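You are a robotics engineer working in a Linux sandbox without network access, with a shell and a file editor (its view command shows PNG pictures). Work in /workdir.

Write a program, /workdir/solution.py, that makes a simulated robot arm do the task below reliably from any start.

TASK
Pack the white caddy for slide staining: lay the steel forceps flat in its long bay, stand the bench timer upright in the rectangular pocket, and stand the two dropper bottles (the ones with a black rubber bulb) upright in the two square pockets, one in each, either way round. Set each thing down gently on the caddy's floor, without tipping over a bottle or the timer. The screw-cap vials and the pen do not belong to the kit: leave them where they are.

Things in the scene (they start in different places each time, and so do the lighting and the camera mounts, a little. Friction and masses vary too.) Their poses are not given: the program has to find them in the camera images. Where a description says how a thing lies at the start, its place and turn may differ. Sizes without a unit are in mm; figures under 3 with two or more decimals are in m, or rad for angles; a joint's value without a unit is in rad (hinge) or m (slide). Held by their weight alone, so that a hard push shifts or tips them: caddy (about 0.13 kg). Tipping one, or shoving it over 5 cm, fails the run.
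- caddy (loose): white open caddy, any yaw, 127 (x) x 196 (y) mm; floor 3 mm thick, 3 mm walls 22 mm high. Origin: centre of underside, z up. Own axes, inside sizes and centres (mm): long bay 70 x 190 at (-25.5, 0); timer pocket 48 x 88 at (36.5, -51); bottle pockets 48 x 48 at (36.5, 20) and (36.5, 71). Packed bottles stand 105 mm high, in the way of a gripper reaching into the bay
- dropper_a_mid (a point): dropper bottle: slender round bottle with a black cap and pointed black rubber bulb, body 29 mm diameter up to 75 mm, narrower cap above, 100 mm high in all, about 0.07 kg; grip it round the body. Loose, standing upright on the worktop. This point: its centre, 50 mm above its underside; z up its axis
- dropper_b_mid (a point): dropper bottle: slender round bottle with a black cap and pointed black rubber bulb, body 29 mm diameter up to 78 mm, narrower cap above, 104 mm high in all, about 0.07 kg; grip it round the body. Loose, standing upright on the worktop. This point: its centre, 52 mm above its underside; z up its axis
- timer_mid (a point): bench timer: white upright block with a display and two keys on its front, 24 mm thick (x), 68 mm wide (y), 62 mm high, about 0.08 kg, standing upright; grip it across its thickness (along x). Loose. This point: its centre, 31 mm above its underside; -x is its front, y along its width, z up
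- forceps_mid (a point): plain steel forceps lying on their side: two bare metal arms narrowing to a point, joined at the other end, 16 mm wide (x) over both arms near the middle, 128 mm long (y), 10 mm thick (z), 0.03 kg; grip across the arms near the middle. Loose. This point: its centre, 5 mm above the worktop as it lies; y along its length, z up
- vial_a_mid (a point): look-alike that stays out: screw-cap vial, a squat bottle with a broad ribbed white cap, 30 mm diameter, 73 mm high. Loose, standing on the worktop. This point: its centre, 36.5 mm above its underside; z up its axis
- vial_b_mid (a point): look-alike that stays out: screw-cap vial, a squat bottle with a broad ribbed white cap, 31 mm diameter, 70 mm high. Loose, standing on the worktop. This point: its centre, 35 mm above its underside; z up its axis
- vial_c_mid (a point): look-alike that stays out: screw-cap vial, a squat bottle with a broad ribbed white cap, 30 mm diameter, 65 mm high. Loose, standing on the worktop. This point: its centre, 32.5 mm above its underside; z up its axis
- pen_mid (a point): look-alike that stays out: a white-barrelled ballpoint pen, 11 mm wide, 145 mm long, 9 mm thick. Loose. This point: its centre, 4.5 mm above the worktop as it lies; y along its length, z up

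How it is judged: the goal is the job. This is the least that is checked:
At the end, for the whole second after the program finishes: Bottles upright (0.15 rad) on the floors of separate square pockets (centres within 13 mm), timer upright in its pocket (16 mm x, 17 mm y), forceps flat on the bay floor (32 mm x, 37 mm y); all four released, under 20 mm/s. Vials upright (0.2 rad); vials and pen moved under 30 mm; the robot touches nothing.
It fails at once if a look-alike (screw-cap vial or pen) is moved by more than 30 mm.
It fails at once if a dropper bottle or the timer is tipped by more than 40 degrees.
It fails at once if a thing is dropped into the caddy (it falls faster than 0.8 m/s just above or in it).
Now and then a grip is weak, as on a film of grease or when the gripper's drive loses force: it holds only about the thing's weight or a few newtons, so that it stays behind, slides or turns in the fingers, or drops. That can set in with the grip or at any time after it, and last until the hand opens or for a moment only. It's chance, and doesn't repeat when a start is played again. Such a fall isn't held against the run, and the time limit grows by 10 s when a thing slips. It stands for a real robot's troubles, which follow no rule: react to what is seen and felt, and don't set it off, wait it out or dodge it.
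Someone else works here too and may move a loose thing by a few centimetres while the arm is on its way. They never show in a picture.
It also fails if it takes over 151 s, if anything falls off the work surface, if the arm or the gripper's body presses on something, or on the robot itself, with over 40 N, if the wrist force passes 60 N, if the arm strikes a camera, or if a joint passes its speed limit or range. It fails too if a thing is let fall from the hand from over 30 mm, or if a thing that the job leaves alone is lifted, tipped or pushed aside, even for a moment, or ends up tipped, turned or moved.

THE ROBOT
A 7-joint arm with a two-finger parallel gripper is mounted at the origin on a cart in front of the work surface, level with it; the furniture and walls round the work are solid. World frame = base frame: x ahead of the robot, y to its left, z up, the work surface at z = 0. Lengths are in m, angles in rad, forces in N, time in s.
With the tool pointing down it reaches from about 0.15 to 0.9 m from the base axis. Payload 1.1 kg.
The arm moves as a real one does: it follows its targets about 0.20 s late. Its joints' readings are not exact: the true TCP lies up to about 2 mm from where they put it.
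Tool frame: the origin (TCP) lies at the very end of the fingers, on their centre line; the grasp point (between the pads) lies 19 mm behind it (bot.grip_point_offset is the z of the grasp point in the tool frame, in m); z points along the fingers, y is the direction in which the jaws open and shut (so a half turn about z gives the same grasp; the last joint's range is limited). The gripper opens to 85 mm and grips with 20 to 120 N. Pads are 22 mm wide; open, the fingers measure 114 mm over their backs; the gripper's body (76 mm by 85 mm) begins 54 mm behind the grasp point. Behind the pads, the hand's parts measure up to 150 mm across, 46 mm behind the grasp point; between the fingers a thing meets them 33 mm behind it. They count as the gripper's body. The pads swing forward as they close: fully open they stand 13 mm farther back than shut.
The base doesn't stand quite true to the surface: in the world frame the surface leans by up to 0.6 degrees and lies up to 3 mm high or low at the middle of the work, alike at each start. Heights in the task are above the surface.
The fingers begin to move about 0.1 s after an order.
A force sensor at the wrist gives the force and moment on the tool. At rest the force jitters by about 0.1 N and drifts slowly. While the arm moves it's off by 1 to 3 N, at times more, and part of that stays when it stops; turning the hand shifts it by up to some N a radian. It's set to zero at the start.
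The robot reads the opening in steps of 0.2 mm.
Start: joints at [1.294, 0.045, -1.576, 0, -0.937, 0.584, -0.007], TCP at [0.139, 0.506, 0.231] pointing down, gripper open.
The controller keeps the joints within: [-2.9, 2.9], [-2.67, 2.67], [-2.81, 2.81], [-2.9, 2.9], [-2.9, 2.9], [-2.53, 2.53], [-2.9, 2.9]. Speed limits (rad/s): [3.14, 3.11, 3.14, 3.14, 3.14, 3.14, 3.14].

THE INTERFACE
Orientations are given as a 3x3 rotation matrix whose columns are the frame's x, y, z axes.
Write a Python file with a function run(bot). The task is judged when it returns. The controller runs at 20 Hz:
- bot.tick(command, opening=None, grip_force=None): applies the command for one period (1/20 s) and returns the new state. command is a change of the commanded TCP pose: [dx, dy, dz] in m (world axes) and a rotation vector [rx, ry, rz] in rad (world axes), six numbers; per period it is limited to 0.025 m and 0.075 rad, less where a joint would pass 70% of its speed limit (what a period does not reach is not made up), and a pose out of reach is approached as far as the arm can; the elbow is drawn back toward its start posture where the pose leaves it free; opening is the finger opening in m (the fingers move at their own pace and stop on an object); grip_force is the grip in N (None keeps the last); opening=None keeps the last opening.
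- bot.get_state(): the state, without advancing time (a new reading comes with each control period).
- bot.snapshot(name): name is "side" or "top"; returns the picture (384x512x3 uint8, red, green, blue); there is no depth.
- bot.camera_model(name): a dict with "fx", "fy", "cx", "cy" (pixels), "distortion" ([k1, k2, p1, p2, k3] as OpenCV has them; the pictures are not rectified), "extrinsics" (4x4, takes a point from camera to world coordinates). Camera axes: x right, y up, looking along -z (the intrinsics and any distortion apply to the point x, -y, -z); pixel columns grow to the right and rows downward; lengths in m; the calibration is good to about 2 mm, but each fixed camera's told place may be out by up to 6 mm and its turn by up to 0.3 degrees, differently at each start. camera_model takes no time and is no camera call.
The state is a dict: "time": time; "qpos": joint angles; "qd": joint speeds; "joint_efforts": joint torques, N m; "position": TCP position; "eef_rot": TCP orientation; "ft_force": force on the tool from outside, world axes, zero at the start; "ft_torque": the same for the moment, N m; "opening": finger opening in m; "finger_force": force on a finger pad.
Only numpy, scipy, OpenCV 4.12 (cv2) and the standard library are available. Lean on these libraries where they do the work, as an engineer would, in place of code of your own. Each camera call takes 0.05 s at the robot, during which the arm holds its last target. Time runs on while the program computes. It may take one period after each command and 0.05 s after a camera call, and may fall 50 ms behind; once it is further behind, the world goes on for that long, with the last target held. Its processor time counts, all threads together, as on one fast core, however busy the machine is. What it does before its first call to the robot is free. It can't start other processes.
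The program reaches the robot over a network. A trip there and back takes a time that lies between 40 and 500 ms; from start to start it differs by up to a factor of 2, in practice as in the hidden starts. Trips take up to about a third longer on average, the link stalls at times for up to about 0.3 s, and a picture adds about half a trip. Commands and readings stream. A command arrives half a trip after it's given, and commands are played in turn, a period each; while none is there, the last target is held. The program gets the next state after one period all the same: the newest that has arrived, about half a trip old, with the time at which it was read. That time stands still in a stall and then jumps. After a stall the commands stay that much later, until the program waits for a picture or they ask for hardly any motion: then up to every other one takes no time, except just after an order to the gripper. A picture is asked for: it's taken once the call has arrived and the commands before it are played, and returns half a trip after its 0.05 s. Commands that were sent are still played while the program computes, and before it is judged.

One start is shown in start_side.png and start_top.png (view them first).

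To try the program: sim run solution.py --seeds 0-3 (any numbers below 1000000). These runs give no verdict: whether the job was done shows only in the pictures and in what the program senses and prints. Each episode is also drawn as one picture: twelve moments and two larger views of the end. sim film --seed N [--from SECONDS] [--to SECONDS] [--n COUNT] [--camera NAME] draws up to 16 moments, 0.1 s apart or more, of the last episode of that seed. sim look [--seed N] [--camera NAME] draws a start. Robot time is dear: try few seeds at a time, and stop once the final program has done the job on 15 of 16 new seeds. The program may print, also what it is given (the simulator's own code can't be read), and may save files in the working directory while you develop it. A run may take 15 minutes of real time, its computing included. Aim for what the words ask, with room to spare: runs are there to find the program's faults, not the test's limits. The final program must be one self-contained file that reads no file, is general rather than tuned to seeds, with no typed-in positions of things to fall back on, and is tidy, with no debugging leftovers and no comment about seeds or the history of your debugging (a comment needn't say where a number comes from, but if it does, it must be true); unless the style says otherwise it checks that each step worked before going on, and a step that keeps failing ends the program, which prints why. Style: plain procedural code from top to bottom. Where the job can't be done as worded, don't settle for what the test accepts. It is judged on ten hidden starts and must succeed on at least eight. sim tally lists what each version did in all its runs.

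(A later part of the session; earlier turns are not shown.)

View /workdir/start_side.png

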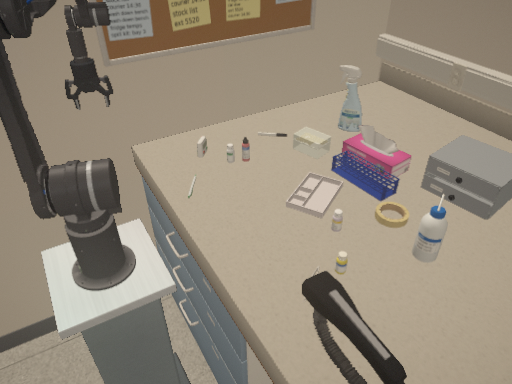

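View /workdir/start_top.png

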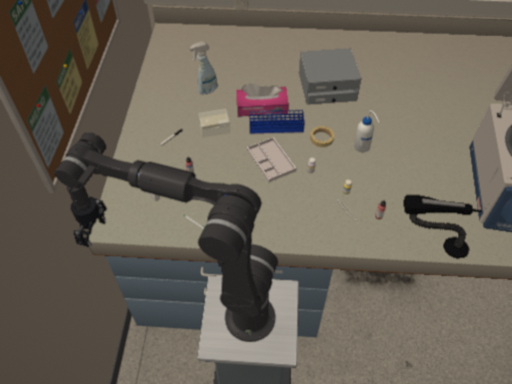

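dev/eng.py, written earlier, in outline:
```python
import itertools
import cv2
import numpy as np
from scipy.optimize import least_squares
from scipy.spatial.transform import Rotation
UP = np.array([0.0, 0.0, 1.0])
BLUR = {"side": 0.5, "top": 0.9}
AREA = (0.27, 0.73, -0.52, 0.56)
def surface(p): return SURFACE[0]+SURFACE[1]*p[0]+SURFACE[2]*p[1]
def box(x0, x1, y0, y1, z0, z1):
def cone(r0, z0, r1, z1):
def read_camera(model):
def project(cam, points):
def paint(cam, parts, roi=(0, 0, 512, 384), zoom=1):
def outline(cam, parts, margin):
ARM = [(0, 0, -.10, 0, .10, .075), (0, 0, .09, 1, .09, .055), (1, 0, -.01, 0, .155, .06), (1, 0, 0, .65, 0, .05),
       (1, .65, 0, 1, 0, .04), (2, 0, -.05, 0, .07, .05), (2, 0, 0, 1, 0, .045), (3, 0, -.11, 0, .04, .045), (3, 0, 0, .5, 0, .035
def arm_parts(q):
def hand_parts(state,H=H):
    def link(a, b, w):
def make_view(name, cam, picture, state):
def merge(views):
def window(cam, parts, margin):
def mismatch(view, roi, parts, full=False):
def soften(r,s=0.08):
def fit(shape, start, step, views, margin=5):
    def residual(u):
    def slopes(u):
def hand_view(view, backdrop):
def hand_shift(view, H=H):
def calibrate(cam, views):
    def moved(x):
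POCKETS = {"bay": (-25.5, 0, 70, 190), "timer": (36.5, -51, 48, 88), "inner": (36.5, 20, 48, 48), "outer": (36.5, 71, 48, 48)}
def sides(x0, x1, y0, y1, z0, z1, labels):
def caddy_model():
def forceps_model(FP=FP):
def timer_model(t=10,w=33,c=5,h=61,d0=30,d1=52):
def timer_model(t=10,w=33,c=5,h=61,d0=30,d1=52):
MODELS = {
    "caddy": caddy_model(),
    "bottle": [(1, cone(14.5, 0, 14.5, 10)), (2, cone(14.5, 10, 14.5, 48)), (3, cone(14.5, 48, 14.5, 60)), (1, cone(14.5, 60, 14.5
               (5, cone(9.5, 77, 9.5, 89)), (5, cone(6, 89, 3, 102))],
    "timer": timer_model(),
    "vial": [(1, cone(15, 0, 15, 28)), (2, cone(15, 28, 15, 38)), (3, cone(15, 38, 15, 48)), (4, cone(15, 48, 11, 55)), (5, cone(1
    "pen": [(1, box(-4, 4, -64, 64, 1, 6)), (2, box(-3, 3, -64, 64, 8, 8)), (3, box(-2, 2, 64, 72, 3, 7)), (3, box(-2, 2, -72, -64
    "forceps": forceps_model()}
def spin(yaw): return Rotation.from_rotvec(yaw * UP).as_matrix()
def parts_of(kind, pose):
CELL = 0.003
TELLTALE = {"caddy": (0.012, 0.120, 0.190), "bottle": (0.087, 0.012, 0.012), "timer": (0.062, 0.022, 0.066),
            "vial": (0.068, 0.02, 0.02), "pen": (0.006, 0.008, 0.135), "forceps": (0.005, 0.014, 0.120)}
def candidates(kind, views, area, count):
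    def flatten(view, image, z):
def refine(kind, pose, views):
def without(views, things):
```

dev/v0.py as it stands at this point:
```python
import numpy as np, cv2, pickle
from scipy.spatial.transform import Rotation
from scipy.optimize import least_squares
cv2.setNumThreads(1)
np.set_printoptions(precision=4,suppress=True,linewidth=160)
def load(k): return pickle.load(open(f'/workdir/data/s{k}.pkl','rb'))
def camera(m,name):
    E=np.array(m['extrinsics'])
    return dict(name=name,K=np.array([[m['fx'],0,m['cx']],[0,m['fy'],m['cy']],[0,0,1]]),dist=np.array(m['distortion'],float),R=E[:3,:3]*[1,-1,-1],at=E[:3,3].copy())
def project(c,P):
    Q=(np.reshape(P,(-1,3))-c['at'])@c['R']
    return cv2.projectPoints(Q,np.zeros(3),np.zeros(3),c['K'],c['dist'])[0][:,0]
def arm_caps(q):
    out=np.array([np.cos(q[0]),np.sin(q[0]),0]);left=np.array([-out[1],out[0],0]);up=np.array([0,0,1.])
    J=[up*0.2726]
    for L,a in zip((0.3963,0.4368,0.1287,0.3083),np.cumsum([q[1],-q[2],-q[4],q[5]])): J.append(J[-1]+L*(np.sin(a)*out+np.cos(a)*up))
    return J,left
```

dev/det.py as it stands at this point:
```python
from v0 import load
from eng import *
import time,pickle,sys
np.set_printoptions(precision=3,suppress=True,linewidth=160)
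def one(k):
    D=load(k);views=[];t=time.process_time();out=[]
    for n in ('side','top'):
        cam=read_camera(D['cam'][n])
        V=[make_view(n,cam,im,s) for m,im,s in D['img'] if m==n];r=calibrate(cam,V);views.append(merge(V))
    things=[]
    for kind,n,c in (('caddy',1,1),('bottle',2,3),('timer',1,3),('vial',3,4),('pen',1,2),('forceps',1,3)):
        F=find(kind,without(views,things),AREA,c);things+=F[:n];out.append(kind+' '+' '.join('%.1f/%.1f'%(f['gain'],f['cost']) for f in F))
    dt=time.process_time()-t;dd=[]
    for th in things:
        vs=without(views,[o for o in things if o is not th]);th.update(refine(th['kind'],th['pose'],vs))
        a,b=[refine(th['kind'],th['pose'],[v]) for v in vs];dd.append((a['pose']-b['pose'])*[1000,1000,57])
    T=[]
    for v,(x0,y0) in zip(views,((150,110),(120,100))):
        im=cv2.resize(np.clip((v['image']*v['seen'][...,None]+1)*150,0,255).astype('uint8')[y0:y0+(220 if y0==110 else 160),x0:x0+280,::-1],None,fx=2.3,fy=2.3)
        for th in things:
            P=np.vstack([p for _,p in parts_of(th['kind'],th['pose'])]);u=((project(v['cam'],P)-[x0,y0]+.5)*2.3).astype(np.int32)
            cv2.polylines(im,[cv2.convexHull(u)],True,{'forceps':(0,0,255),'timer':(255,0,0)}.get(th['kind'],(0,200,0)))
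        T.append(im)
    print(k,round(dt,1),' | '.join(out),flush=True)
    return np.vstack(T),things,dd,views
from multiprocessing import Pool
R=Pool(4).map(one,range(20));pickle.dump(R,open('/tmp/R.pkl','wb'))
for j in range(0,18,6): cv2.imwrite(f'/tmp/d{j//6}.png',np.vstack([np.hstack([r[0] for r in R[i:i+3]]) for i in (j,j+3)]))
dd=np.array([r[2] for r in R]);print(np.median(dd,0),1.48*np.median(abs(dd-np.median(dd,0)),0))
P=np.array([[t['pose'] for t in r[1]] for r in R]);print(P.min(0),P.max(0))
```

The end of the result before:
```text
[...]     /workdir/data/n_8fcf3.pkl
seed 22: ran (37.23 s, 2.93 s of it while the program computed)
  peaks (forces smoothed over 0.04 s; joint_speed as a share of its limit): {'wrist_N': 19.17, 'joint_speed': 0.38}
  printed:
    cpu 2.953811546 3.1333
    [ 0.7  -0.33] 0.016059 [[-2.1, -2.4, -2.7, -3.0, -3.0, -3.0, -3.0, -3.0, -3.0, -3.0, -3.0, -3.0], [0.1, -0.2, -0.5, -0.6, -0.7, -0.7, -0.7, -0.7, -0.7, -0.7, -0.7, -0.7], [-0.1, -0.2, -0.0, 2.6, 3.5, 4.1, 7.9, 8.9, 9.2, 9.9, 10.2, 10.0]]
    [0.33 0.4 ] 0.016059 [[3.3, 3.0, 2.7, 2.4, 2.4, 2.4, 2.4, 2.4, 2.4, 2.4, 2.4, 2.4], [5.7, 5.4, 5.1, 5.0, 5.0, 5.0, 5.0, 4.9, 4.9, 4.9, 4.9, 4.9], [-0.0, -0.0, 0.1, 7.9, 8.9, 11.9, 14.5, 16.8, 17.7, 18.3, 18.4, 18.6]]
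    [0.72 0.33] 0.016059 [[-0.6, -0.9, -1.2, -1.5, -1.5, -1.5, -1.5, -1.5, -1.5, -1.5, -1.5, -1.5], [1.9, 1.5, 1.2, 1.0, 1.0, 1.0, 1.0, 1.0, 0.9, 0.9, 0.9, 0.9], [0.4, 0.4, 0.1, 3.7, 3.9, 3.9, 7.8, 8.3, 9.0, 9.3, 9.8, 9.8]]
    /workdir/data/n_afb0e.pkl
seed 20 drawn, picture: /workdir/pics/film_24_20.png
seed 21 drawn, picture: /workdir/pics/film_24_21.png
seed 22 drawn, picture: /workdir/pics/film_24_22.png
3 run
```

```bash
cd /workdir/data; mv n_02ba3.pkl s20.pkl; mv n_8fcf3.pkl s21.pkl; mv n_afb0e.pkl s22.pkl; cd ../dev; sed -i 's/^SURFACE=.*/SURFACE=np.array([0.0076,-0.0103,0.0023])/' eng.py; sed -i 's/range(20))/range(23))/' det.py;export OMP_NUM_THREADS=1 OPENBLAS_NUM_THREADS=1; python3 det.py | tail -42
cat > dims.py <<'E'
from eng import *
import eng,pickle
np.set_printoptions(precision=1,suppress=True,linewidth=160)
R=pickle.load(open('/tmp/R.pkl','rb'))
def bottle(r,a,b,c,d,r2,e,rc,f,r3,r4,g): return [(1, cone(r, 0, r, a)), (2, cone(r, a, r, b)), (3, cone(r, b, r, c)), (1, cone(r, c, r, d)), (4, cone(r, d, r2, e)),(5, cone(rc, e, rc, f)), (5, cone(r3, f, r4, g))]
def vial(r,a,b,c,r2,d,rc,e): return [(1, cone(r, 0, r, a)), (2, cone(r, a, r, b)), (3, cone(r, b, r, c)), (4, cone(r, c, r2, d)), (5, cone(rc, d, rc, e)), (6, cone(rc, e+.5, rc, e+.5))]
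def forc(x0,x1,x2,h0,h1,h2,L): return forceps_model([(-L,x0,h0),(-35,x1,h1),(0,x2,h2),(35,x1,h1),(L,x0,h0)])
def job(a):
  kind,f,x0=a;x=np.array(x0,float)
  I=[(th,without(views,[o for o in things if o is not th])) for _,things,_,views in R for th in things if th['kind']==kind]
  for it in range(2):
    rois=[[window(v['cam'],parts_of(kind,th['pose']),4) for v in vs] for th,vs in I]
    def res(x):
        MODELS[kind]=f(*x);return np.r_[soften(np.concatenate([mismatch(v,r,parts_of(kind,th['pose'])) for (th,vs),rr in zip(I,rois) for v,r in zip(vs,rr)])),.05*(x-x0)]
    r=least_squares(res,x,lambda x:np.column_stack([(res(x+d)-res(x-d))/2 for d in np.eye(len(x))]),max_nfev=7);x=r.x;MODELS[kind]=f(*x);print(kind,x,r.cost,flush=True)
    for th,vs in I: th.update(refine(kind,th['pose'],vs))
  dd=[]
  for th,vs in I:
    a,b=[refine(kind,th['pose'],[v]) for v in vs]
    if min(a['gain'],b['gain'])>.25*th['gain']: dd.append((a['pose']-b['pose'])*[1000,1000,57])
  print(kind,len(dd),np.median(dd,0),np.std(dd,0))
from multiprocessing import Pool
Pool(4).map(job,[('bottle',bottle,(14.5,10,48,60,72,10,77,9.5,89,6,3,102)),('vial',vial,(15,28,38,48,11,55,12,68)),('timer',timer_model,(10,33,5,61,30,52)),('forceps',forc,(1.5,6,7.3,4,5,5,64))])
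E
python3 dims.py
```

```text
13 3.0 caddy 143.7/17.2 78.4/82.5 | bottle 23.4/3.1 15.0/2.3 15.0/2.4 | timer 20.3/11.6 18.9/11.1 15.7/10.6 | vial 9.7/3.7 10.2/5.8 7.7/1.8 0.0/1.8 | pen 2.0/0.7 0.9/1.3 | forceps 3.4/2.1 3.1/2.1 1.9/3.2
16 2.9 caddy 243.1/42.5 133.9/151.6 | bottle 38.3/4.9 24.2/11.0 4.8/12.7 | timer 26.9/4.4 26.8/4.4 26.7/4.6 | vial 12.1/2.8 8.1/1.3 7.5/1.1 0.5/2.7 | pen 7.1/3.8 5.8/4.0 | forceps 4.0/1.8 3.6/1.8 2.8/2.3
18 3.0 caddy 125.2/15.1 42.1/98.2 | bottle 35.1/8.0 21.4/5.6 9.4/29.4 | timer 14.3/3.2 14.5/3.6 14.3/3.9 | vial 13.7/2.3 11.4/1.5 8.3/2.5 0.5/2.7 | pen 1.8/1.0 1.0/1.5 | forceps 4.9/2.7 4.3/2.6 4.0/3.2
20 2.9 caddy 251.5/23.1 218.1/56.5 | bottle 16.0/9.3 9.6/21.0 2.6/8.9 | timer 14.8/5.2 9.6/10.3 4.0/3.0 | vial 11.7/8.1 6.9/8.0 2.8/4.1 1.7/5.2 | pen 8.4/3.8 7.7/4.0 | forceps 2.4/1.7 1.9/1.9 0.4/2.8
22 3.0 caddy 206.8/16.5 104.1/119.2 | bottle 31.1/3.4 24.9/4.5 3.2/21.8 | timer 24.1/3.6 23.6/4.0 21.3/6.1 | vial 10.5/1.3 10.3/1.6 10.2/2.8 0.6/4.3 | pen 6.8/2.9 3.5/5.2 | forceps 2.2/1.6 2.0/1.8 1.6/2.1
17 2.9 caddy 190.7/16.2 102.4/104.5 | bottle 17.9/3.5 18.9/5.1 4.0/22.2 | timer 28.5/5.5 23.2/9.5 18.6/17.0 | vial 10.2/3.0 7.9/2.0 5.9/0.9 0.1/2.1 | pen 4.3/1.2 3.4/2.0 | forceps 1.6/2.7 0.5/2.7 0.2/1.6
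19 2.7 caddy 131.3/14.1 57.6/87.8 | bottle 29.4/5.4 10.1/3.2 3.2/20.5 | timer 21.8/5.3 20.5/6.1 1.9/5.3 | vial 10.6/5.6 8.3/4.4 5.1/2.1 0.6/4.8 | pen 7.3/3.1 4.5/4.2 | forceps 0.4/0.9 0.2/1.1 0.1/1.2
21 2.9 caddy 159.3/30.3 52.6/136.9 | bottle 31.4/8.5 25.2/4.4 5.0/5.9 | timer 21.7/4.9 19.7/6.9 4.6/7.3 | vial 9.4/2.4 8.6/3.2 8.3/3.9 0.4/2.4 | pen 7.0/3.3 5.4/4.2 | forceps 2.8/1.3 2.0/1.9 1.7/2.3
[[ 0.669  0.277 -0.272]
 [ 0.943  0.006  0.   ]
 [ 0.784  0.     0.   ]
 [ 1.41  -1.199 -0.136]
 [ 0.903  0.006  0.   ]
 [ 1.438  0.05   0.   ]
 [ 0.808  0.     0.   ]
 [ 1.711  0.619  0.336]
 [ 0.001  0.     0.   ]] [[0.678 0.837 0.155]
 [0.768 1.519 0.   ]
 [1.261 1.987 0.   ]
 [1.366 1.264 1.078]
 [0.879 1.349 0.   ]
 [0.834 1.486 0.   ]
 [2.211 2.569 0.   ]
 [1.42  1.914 0.499]
 [1.179 1.043 1.05 ]]
[[ 0.455 -0.083  0.14 ]
 [ 0.328 -0.46   0.   ]
 [ 0.428 -0.503  0.   ]
 [ 0.347 -0.48  -0.024]
 [ 0.417 -0.361  0.   ]
 [ 0.419 -0.378  0.   ]
 [ 0.435 -0.429  0.   ]
 [ 0.338 -0.294 -0.022]
 [ 0.358 -0.364  0.08 ]] [[0.706 0.114 5.494]
 [0.691 0.397 0.   ]
 [0.681 0.44  0.   ]
 [0.639 0.504 2.877]
 [0.68  0.429 0.   ]
 [0.688 0.414 0.   ]
 [0.653 0.401 0.   ]
 [0.442 0.278 3.058]
 [0.535 0.338 2.934]]
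forceps [ 0.6  5.   7.1  3.5  3.8  4.1 63. ] 16.786166415084917
timer [ 9.7 31.3  3.7 60.  31.3 48.7] 42.835830086118584
forceps [ 0.6  5.   7.1  3.5  3.8  4.1 63. ] 15.611564750701879
bottle [ 13.9  12.5  52.1  62.7  70.4  11.   77.5   9.8  85.5   9.4   2.  101.9] 84.36277041333275
timer [ 9.7 31.3  3.7 60.  31.3 48.7] 39.54399931189925
vial [14.4 32.9 39.8 46.6  8.3 54.9 11.  68.2] 81.63858513204403
bottle [ 13.9  12.5  52.1  62.7  70.4  11.   77.5   9.8  85.5   9.4   2.  101.9] 83.04452021288836
vial [14.4 32.9 39.8 46.6  8.3 54.9 11.  68.2] 80.17931164864085
forceps 11 [ 0.4 -0.9 -0.1] [1.1 1.8 0.7]
timer 19 [ 1.7 -1.5 -0.6] [1.1 1.1 1. ]
bottle 37 [0.8 0.3 0. ] [1.9 2.7 0. ]
vial 61 [1.  0.2 0. ] [1.2 2.6 0. ]
```

```bash
cd /workdir/dev; cat > crowd.py <<'E'
from eng import *
import pickle
np.set_printoptions(precision=3,suppress=True,linewidth=160)
R=pickle.load(open('/tmp/R.pkl','rb'))
for k,(_,T,_,V) in enumerate(R):
    o=[]
    for t in T:
        if t['kind'] in('bottle','timer','forceps'):
            d,n=min((np.hypot(*(t['pose']-u['pose'])[:2]),u['kind']) for u in T if u is not t);o.append('%s(%.2f,%.2f) %s %.3f'%(t['kind'][0],*t['pose'][:2],n[0],d))
    print(k,' | '.join(o))
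cv2.imwrite('/tmp/a.png',np.hstack([r[0] for r in R[20:23]]))
from v0 import load
D=load(22);V=R[22][3]
G=np.stack(np.meshgrid(np.arange(.2,.5,.005),np.arange(-.8,-.4,.005),np.arange(.15,.4,.005)),-1).reshape(-1,3);ok=np.ones(len(G),bool)
for v,i in zip(V,(0,1)):
    im=D['img'][i][1];m=cv2.morphologyEx((im.max(2)<50).astype('uint8'),cv2.MORPH_CLOSE,np.ones((9,9)));u=np.clip(project(v['cam'],G).round().astype(int),0,[511,383]);ok&=m[u[:,1],u[:,0]]>0
G=G[ok]
for y in np.arange(-.7,-.44,.02):
    g=G[abs(G[:,1]-y)<.003]
    if len(g):print(round(y,2),g.min(0),g.max(0))
E
python3 crowd.py
```

View /tmp/a.png

```text
0 b(0.46,0.34) p 0.104 | b(0.53,-0.14) c 0.139 | t(0.55,-0.42) v 0.151 | f(0.36,-0.33) v 0.054
1 b(0.69,-0.15) f 0.181 | b(0.63,0.15) c 0.132 | t(0.51,-0.48) v 0.123 | f(0.51,-0.15) b 0.181
2 b(0.36,0.28) p 0.075 | b(0.56,0.43) p 0.241 | t(0.56,0.14) p 0.176 | f(0.49,-0.26) v 0.102
3 b(0.65,-0.27) t 0.120 | b(0.58,0.20) v 0.109 | t(0.60,-0.38) b 0.120 | f(0.46,0.32) v 0.116
4 b(0.35,0.36) b 0.140 | b(0.46,0.44) b 0.140 | t(0.52,-0.21) p 0.116 | f(0.49,0.19) v 0.174
5 b(0.58,-0.16) f 0.150 | b(0.44,0.43) t 0.075 | t(0.42,0.50) b 0.075 | f(0.50,-0.29) v 0.077
6 b(0.59,-0.23) f 0.187 | b(0.53,-0.44) v 0.074 | t(0.49,0.40) v 0.063 | f(0.43,-0.15) b 0.187
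7 b(0.63,-0.13) c 0.206 | b(0.45,0.29) v 0.132 | t(0.38,-0.35) p 0.080 | f(0.40,0.15) b 0.149
8 b(0.54,-0.39) f 0.161 | b(0.43,0.40) v 0.165 | t(0.37,-0.36) f 0.112 | f(0.43,-0.27) t 0.112
9 b(0.50,-0.46) v 0.152 | b(0.55,0.28) f 0.064 | t(0.35,0.28) f 0.156 | f(0.50,0.24) b 0.064
10 b(0.54,-0.26) v 0.100 | b(0.66,0.19) v 0.174 | t(0.50,-0.39) v 0.077 | f(0.40,-0.24) b 0.145
11 b(0.47,0.25) b 0.001 | b(0.47,0.25) b 0.001 | t(0.54,-0.27) v 0.078 | f(0.44,0.32) v 0.068
12 b(0.53,0.40) t 0.126 | b(0.64,0.21) t 0.148 | t(0.51,0.27) b 0.126 | f(0.37,0.34) t 0.156
13 b(0.33,0.38) b 0.182 | b(0.49,0.30) p 0.119 | t(0.55,-0.35) v 0.060 | f(0.47,-0.27) t 0.120
14 b(0.51,-0.32) b 0.088 | b(0.45,-0.39) b 0.088 | t(0.52,0.41) v 0.124 | f(0.46,-0.12) v 0.149
15 b(0.57,0.14) f 0.101 | b(0.64,0.30) f 0.163 | t(0.43,-0.43) v 0.201 | f(0.50,0.22) b 0.101
16 b(0.61,-0.25) t 0.105 | b(0.57,0.44) v 0.102 | t(0.57,-0.16) b 0.105 | f(0.39,0.21) v 0.209
17 b(0.66,0.22) b 0.221 | b(0.56,0.42) v 0.101 | t(0.64,-0.21) v 0.128 | f(0.36,-0.36) v 0.097
18 b(0.59,-0.27) v 0.084 | b(0.50,-0.44) v 0.113 | t(0.49,0.40) v 0.106 | f(0.47,-0.21) b 0.136
19 b(0.58,-0.33) v 0.146 | b(0.46,0.22) f 0.069 | t(0.36,0.44) b 0.243 | f(0.52,0.26) b 0.069
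20 b(0.51,-0.32) v 0.126 | b(0.50,0.22) f 0.050 | t(0.55,0.32) f 0.061 | f(0.53,0.26) b 0.050
21 b(0.54,-0.25) t 0.077 | b(0.48,-0.50) t 0.185 | t(0.52,-0.32) b 0.077 | f(0.44,0.19) v 0.163
22 b(0.58,-0.30) t 0.121 | b(0.68,-0.17) b 0.159 | t(0.53,-0.41) b 0.121 | f(0.53,0.25) v 0.091
-0.7 [ 0.25 -0.7   0.15] [ 0.395 -0.7    0.36 ]
-0.68 [ 0.225 -0.68   0.15 ] [ 0.395 -0.68   0.395]
-0.66 [ 0.24 -0.66  0.15] [ 0.4  -0.66  0.37]
-0.64 [ 0.255 -0.64   0.15 ] [ 0.385 -0.64   0.34 ]
-0.62 [ 0.275 -0.62   0.15 ] [ 0.375 -0.62   0.31 ]
-0.6 [ 0.3  -0.6   0.15] [ 0.375 -0.6    0.26 ]
-0.58 [ 0.32 -0.58  0.15] [ 0.375 -0.58   0.235]
-0.56 [ 0.345 -0.56   0.15 ] [ 0.365 -0.56   0.18 ]
-0.54 [ 0.365 -0.54   0.15 ] [ 0.365 -0.54   0.155]
```

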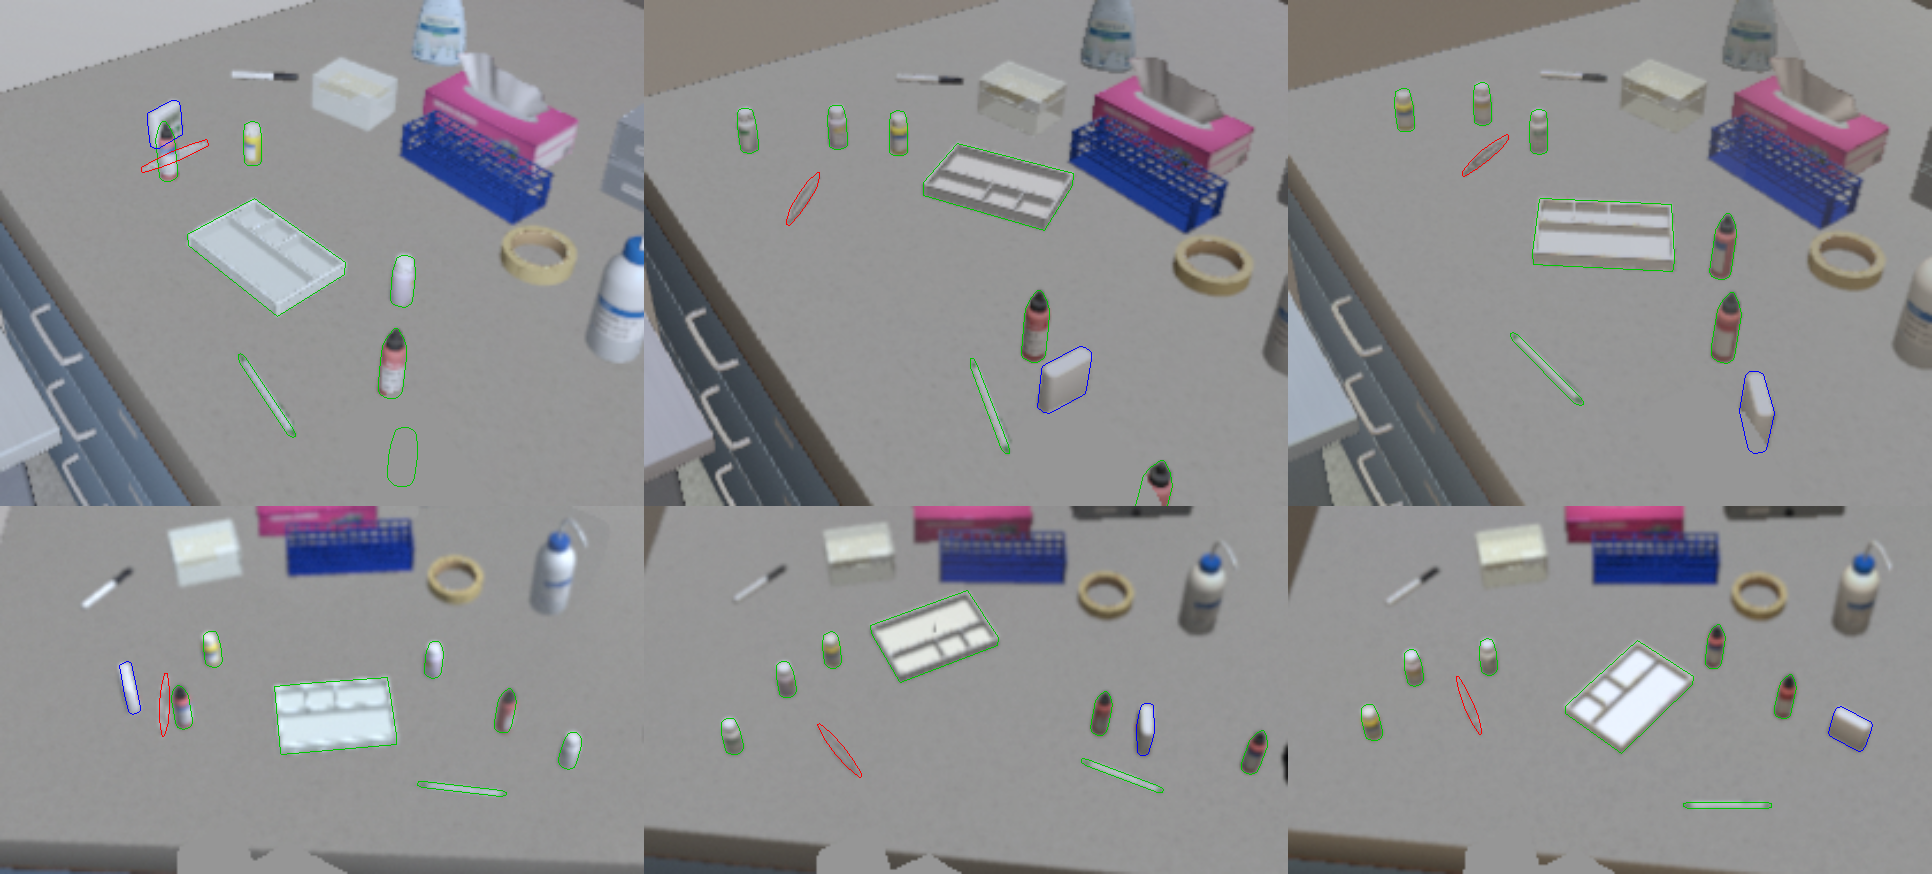

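```bash
cd /workdir/dev; cat > lamp.py <<'E'
from eng import *
import pickle
from v0 import load
np.set_printoptions(precision=4,suppress=True,linewidth=160)
R=pickle.load(open('/tmp/R.pkl','rb'))
G=np.stack(np.meshgrid(np.arange(.2,.5,.004),np.arange(-.8,-.4,.004),np.arange(.15,.4,.004)),-1).reshape(-1,3);ok=np.zeros(len(G))
for k in range(8):
  D=load(k);V=R[k][3]
  for v,i in zip(V,(0,1)):
    vv=make_view(v['name'],v['cam'],D['img'][i][1],D['img'][i][2])
    m=cv2.morphologyEx((vv['image'].max(2)<-.45).astype('uint8'),cv2.MORPH_CLOSE,np.ones((9,9) if i==0 else (4,4)));u=np.clip(project(v['cam'],G).round().astype(int),0,[511,383]);ok+=m[u[:,1],u[:,0]]>0
G=G[ok>=15]
for y in np.arange(-.7,-.44,.012):
    g=G[abs(G[:,1]-y)<.003]
    if len(g):print(round(y,3),g.min(0),g.max(0))
D=pickle.load(open('../data/probe.pkl','rb'));s=D['log'][-1][1];q=s['qpos']
for sg in(1,-1):
  r=Rotation.identity();p=np.array([0,0,.2726])
  for seq,a,L in (('ZY',[q[0],q[1]],.3963),('YZ',[-q[2],sg*q[3]],.4368),('Y',-q[4],.1287),('Y',q[5],.3083)):
    r=r*Rotation.from_euler(seq,a);p=p+r.apply([0,0,L])
  print(p-s['position'],(r.inv()*Rotation.from_matrix(s['eef_rot'])).as_rotvec(),q[6])
E
python3 lamp.py
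```

```text
-0.7 [ 0.2  -0.7   0.15] [ 0.388 -0.7    0.382]
-0.688 [ 0.208 -0.688  0.15 ] [ 0.396 -0.688  0.394]
-0.676 [ 0.2   -0.676  0.15 ] [ 0.396 -0.676  0.398]
-0.664 [ 0.204 -0.664  0.15 ] [ 0.396 -0.664  0.398]
-0.652 [ 0.204 -0.652  0.15 ] [ 0.396 -0.652  0.398]
-0.64 [ 0.208 -0.64   0.15 ] [ 0.4   -0.64   0.398]
-0.628 [ 0.22  -0.628  0.15 ] [ 0.396 -0.628  0.39 ]
-0.616 [ 0.224 -0.616  0.15 ] [ 0.4   -0.616  0.386]
-0.604 [ 0.22  -0.604  0.15 ] [ 0.4   -0.604  0.394]
-0.592 [ 0.228 -0.592  0.15 ] [ 0.408 -0.592  0.382]
-0.58 [ 0.24 -0.58  0.15] [ 0.408 -0.58   0.366]
-0.568 [ 0.248 -0.568  0.15 ] [ 0.408 -0.568  0.358]
-0.556 [ 0.26  -0.556  0.15 ] [ 0.412 -0.556  0.338]
-0.544 [ 0.268 -0.544  0.15 ] [ 0.416 -0.544  0.326]
-0.532 [ 0.28  -0.532  0.15 ] [ 0.416 -0.532  0.306]
-0.52 [ 0.288 -0.52   0.17 ] [ 0.392 -0.52   0.29 ]
-0.508 [ 0.3   -0.508  0.21 ] [ 0.36  -0.508  0.27 ]
[-0.0036 -0.0016 -0.0006] [0.     0.     3.0527] -0.08892242842051466
[ 0.0485  0.0205 -0.0006] [ 0.0089 -0.2003  3.1001] -0.08892242842051466
```

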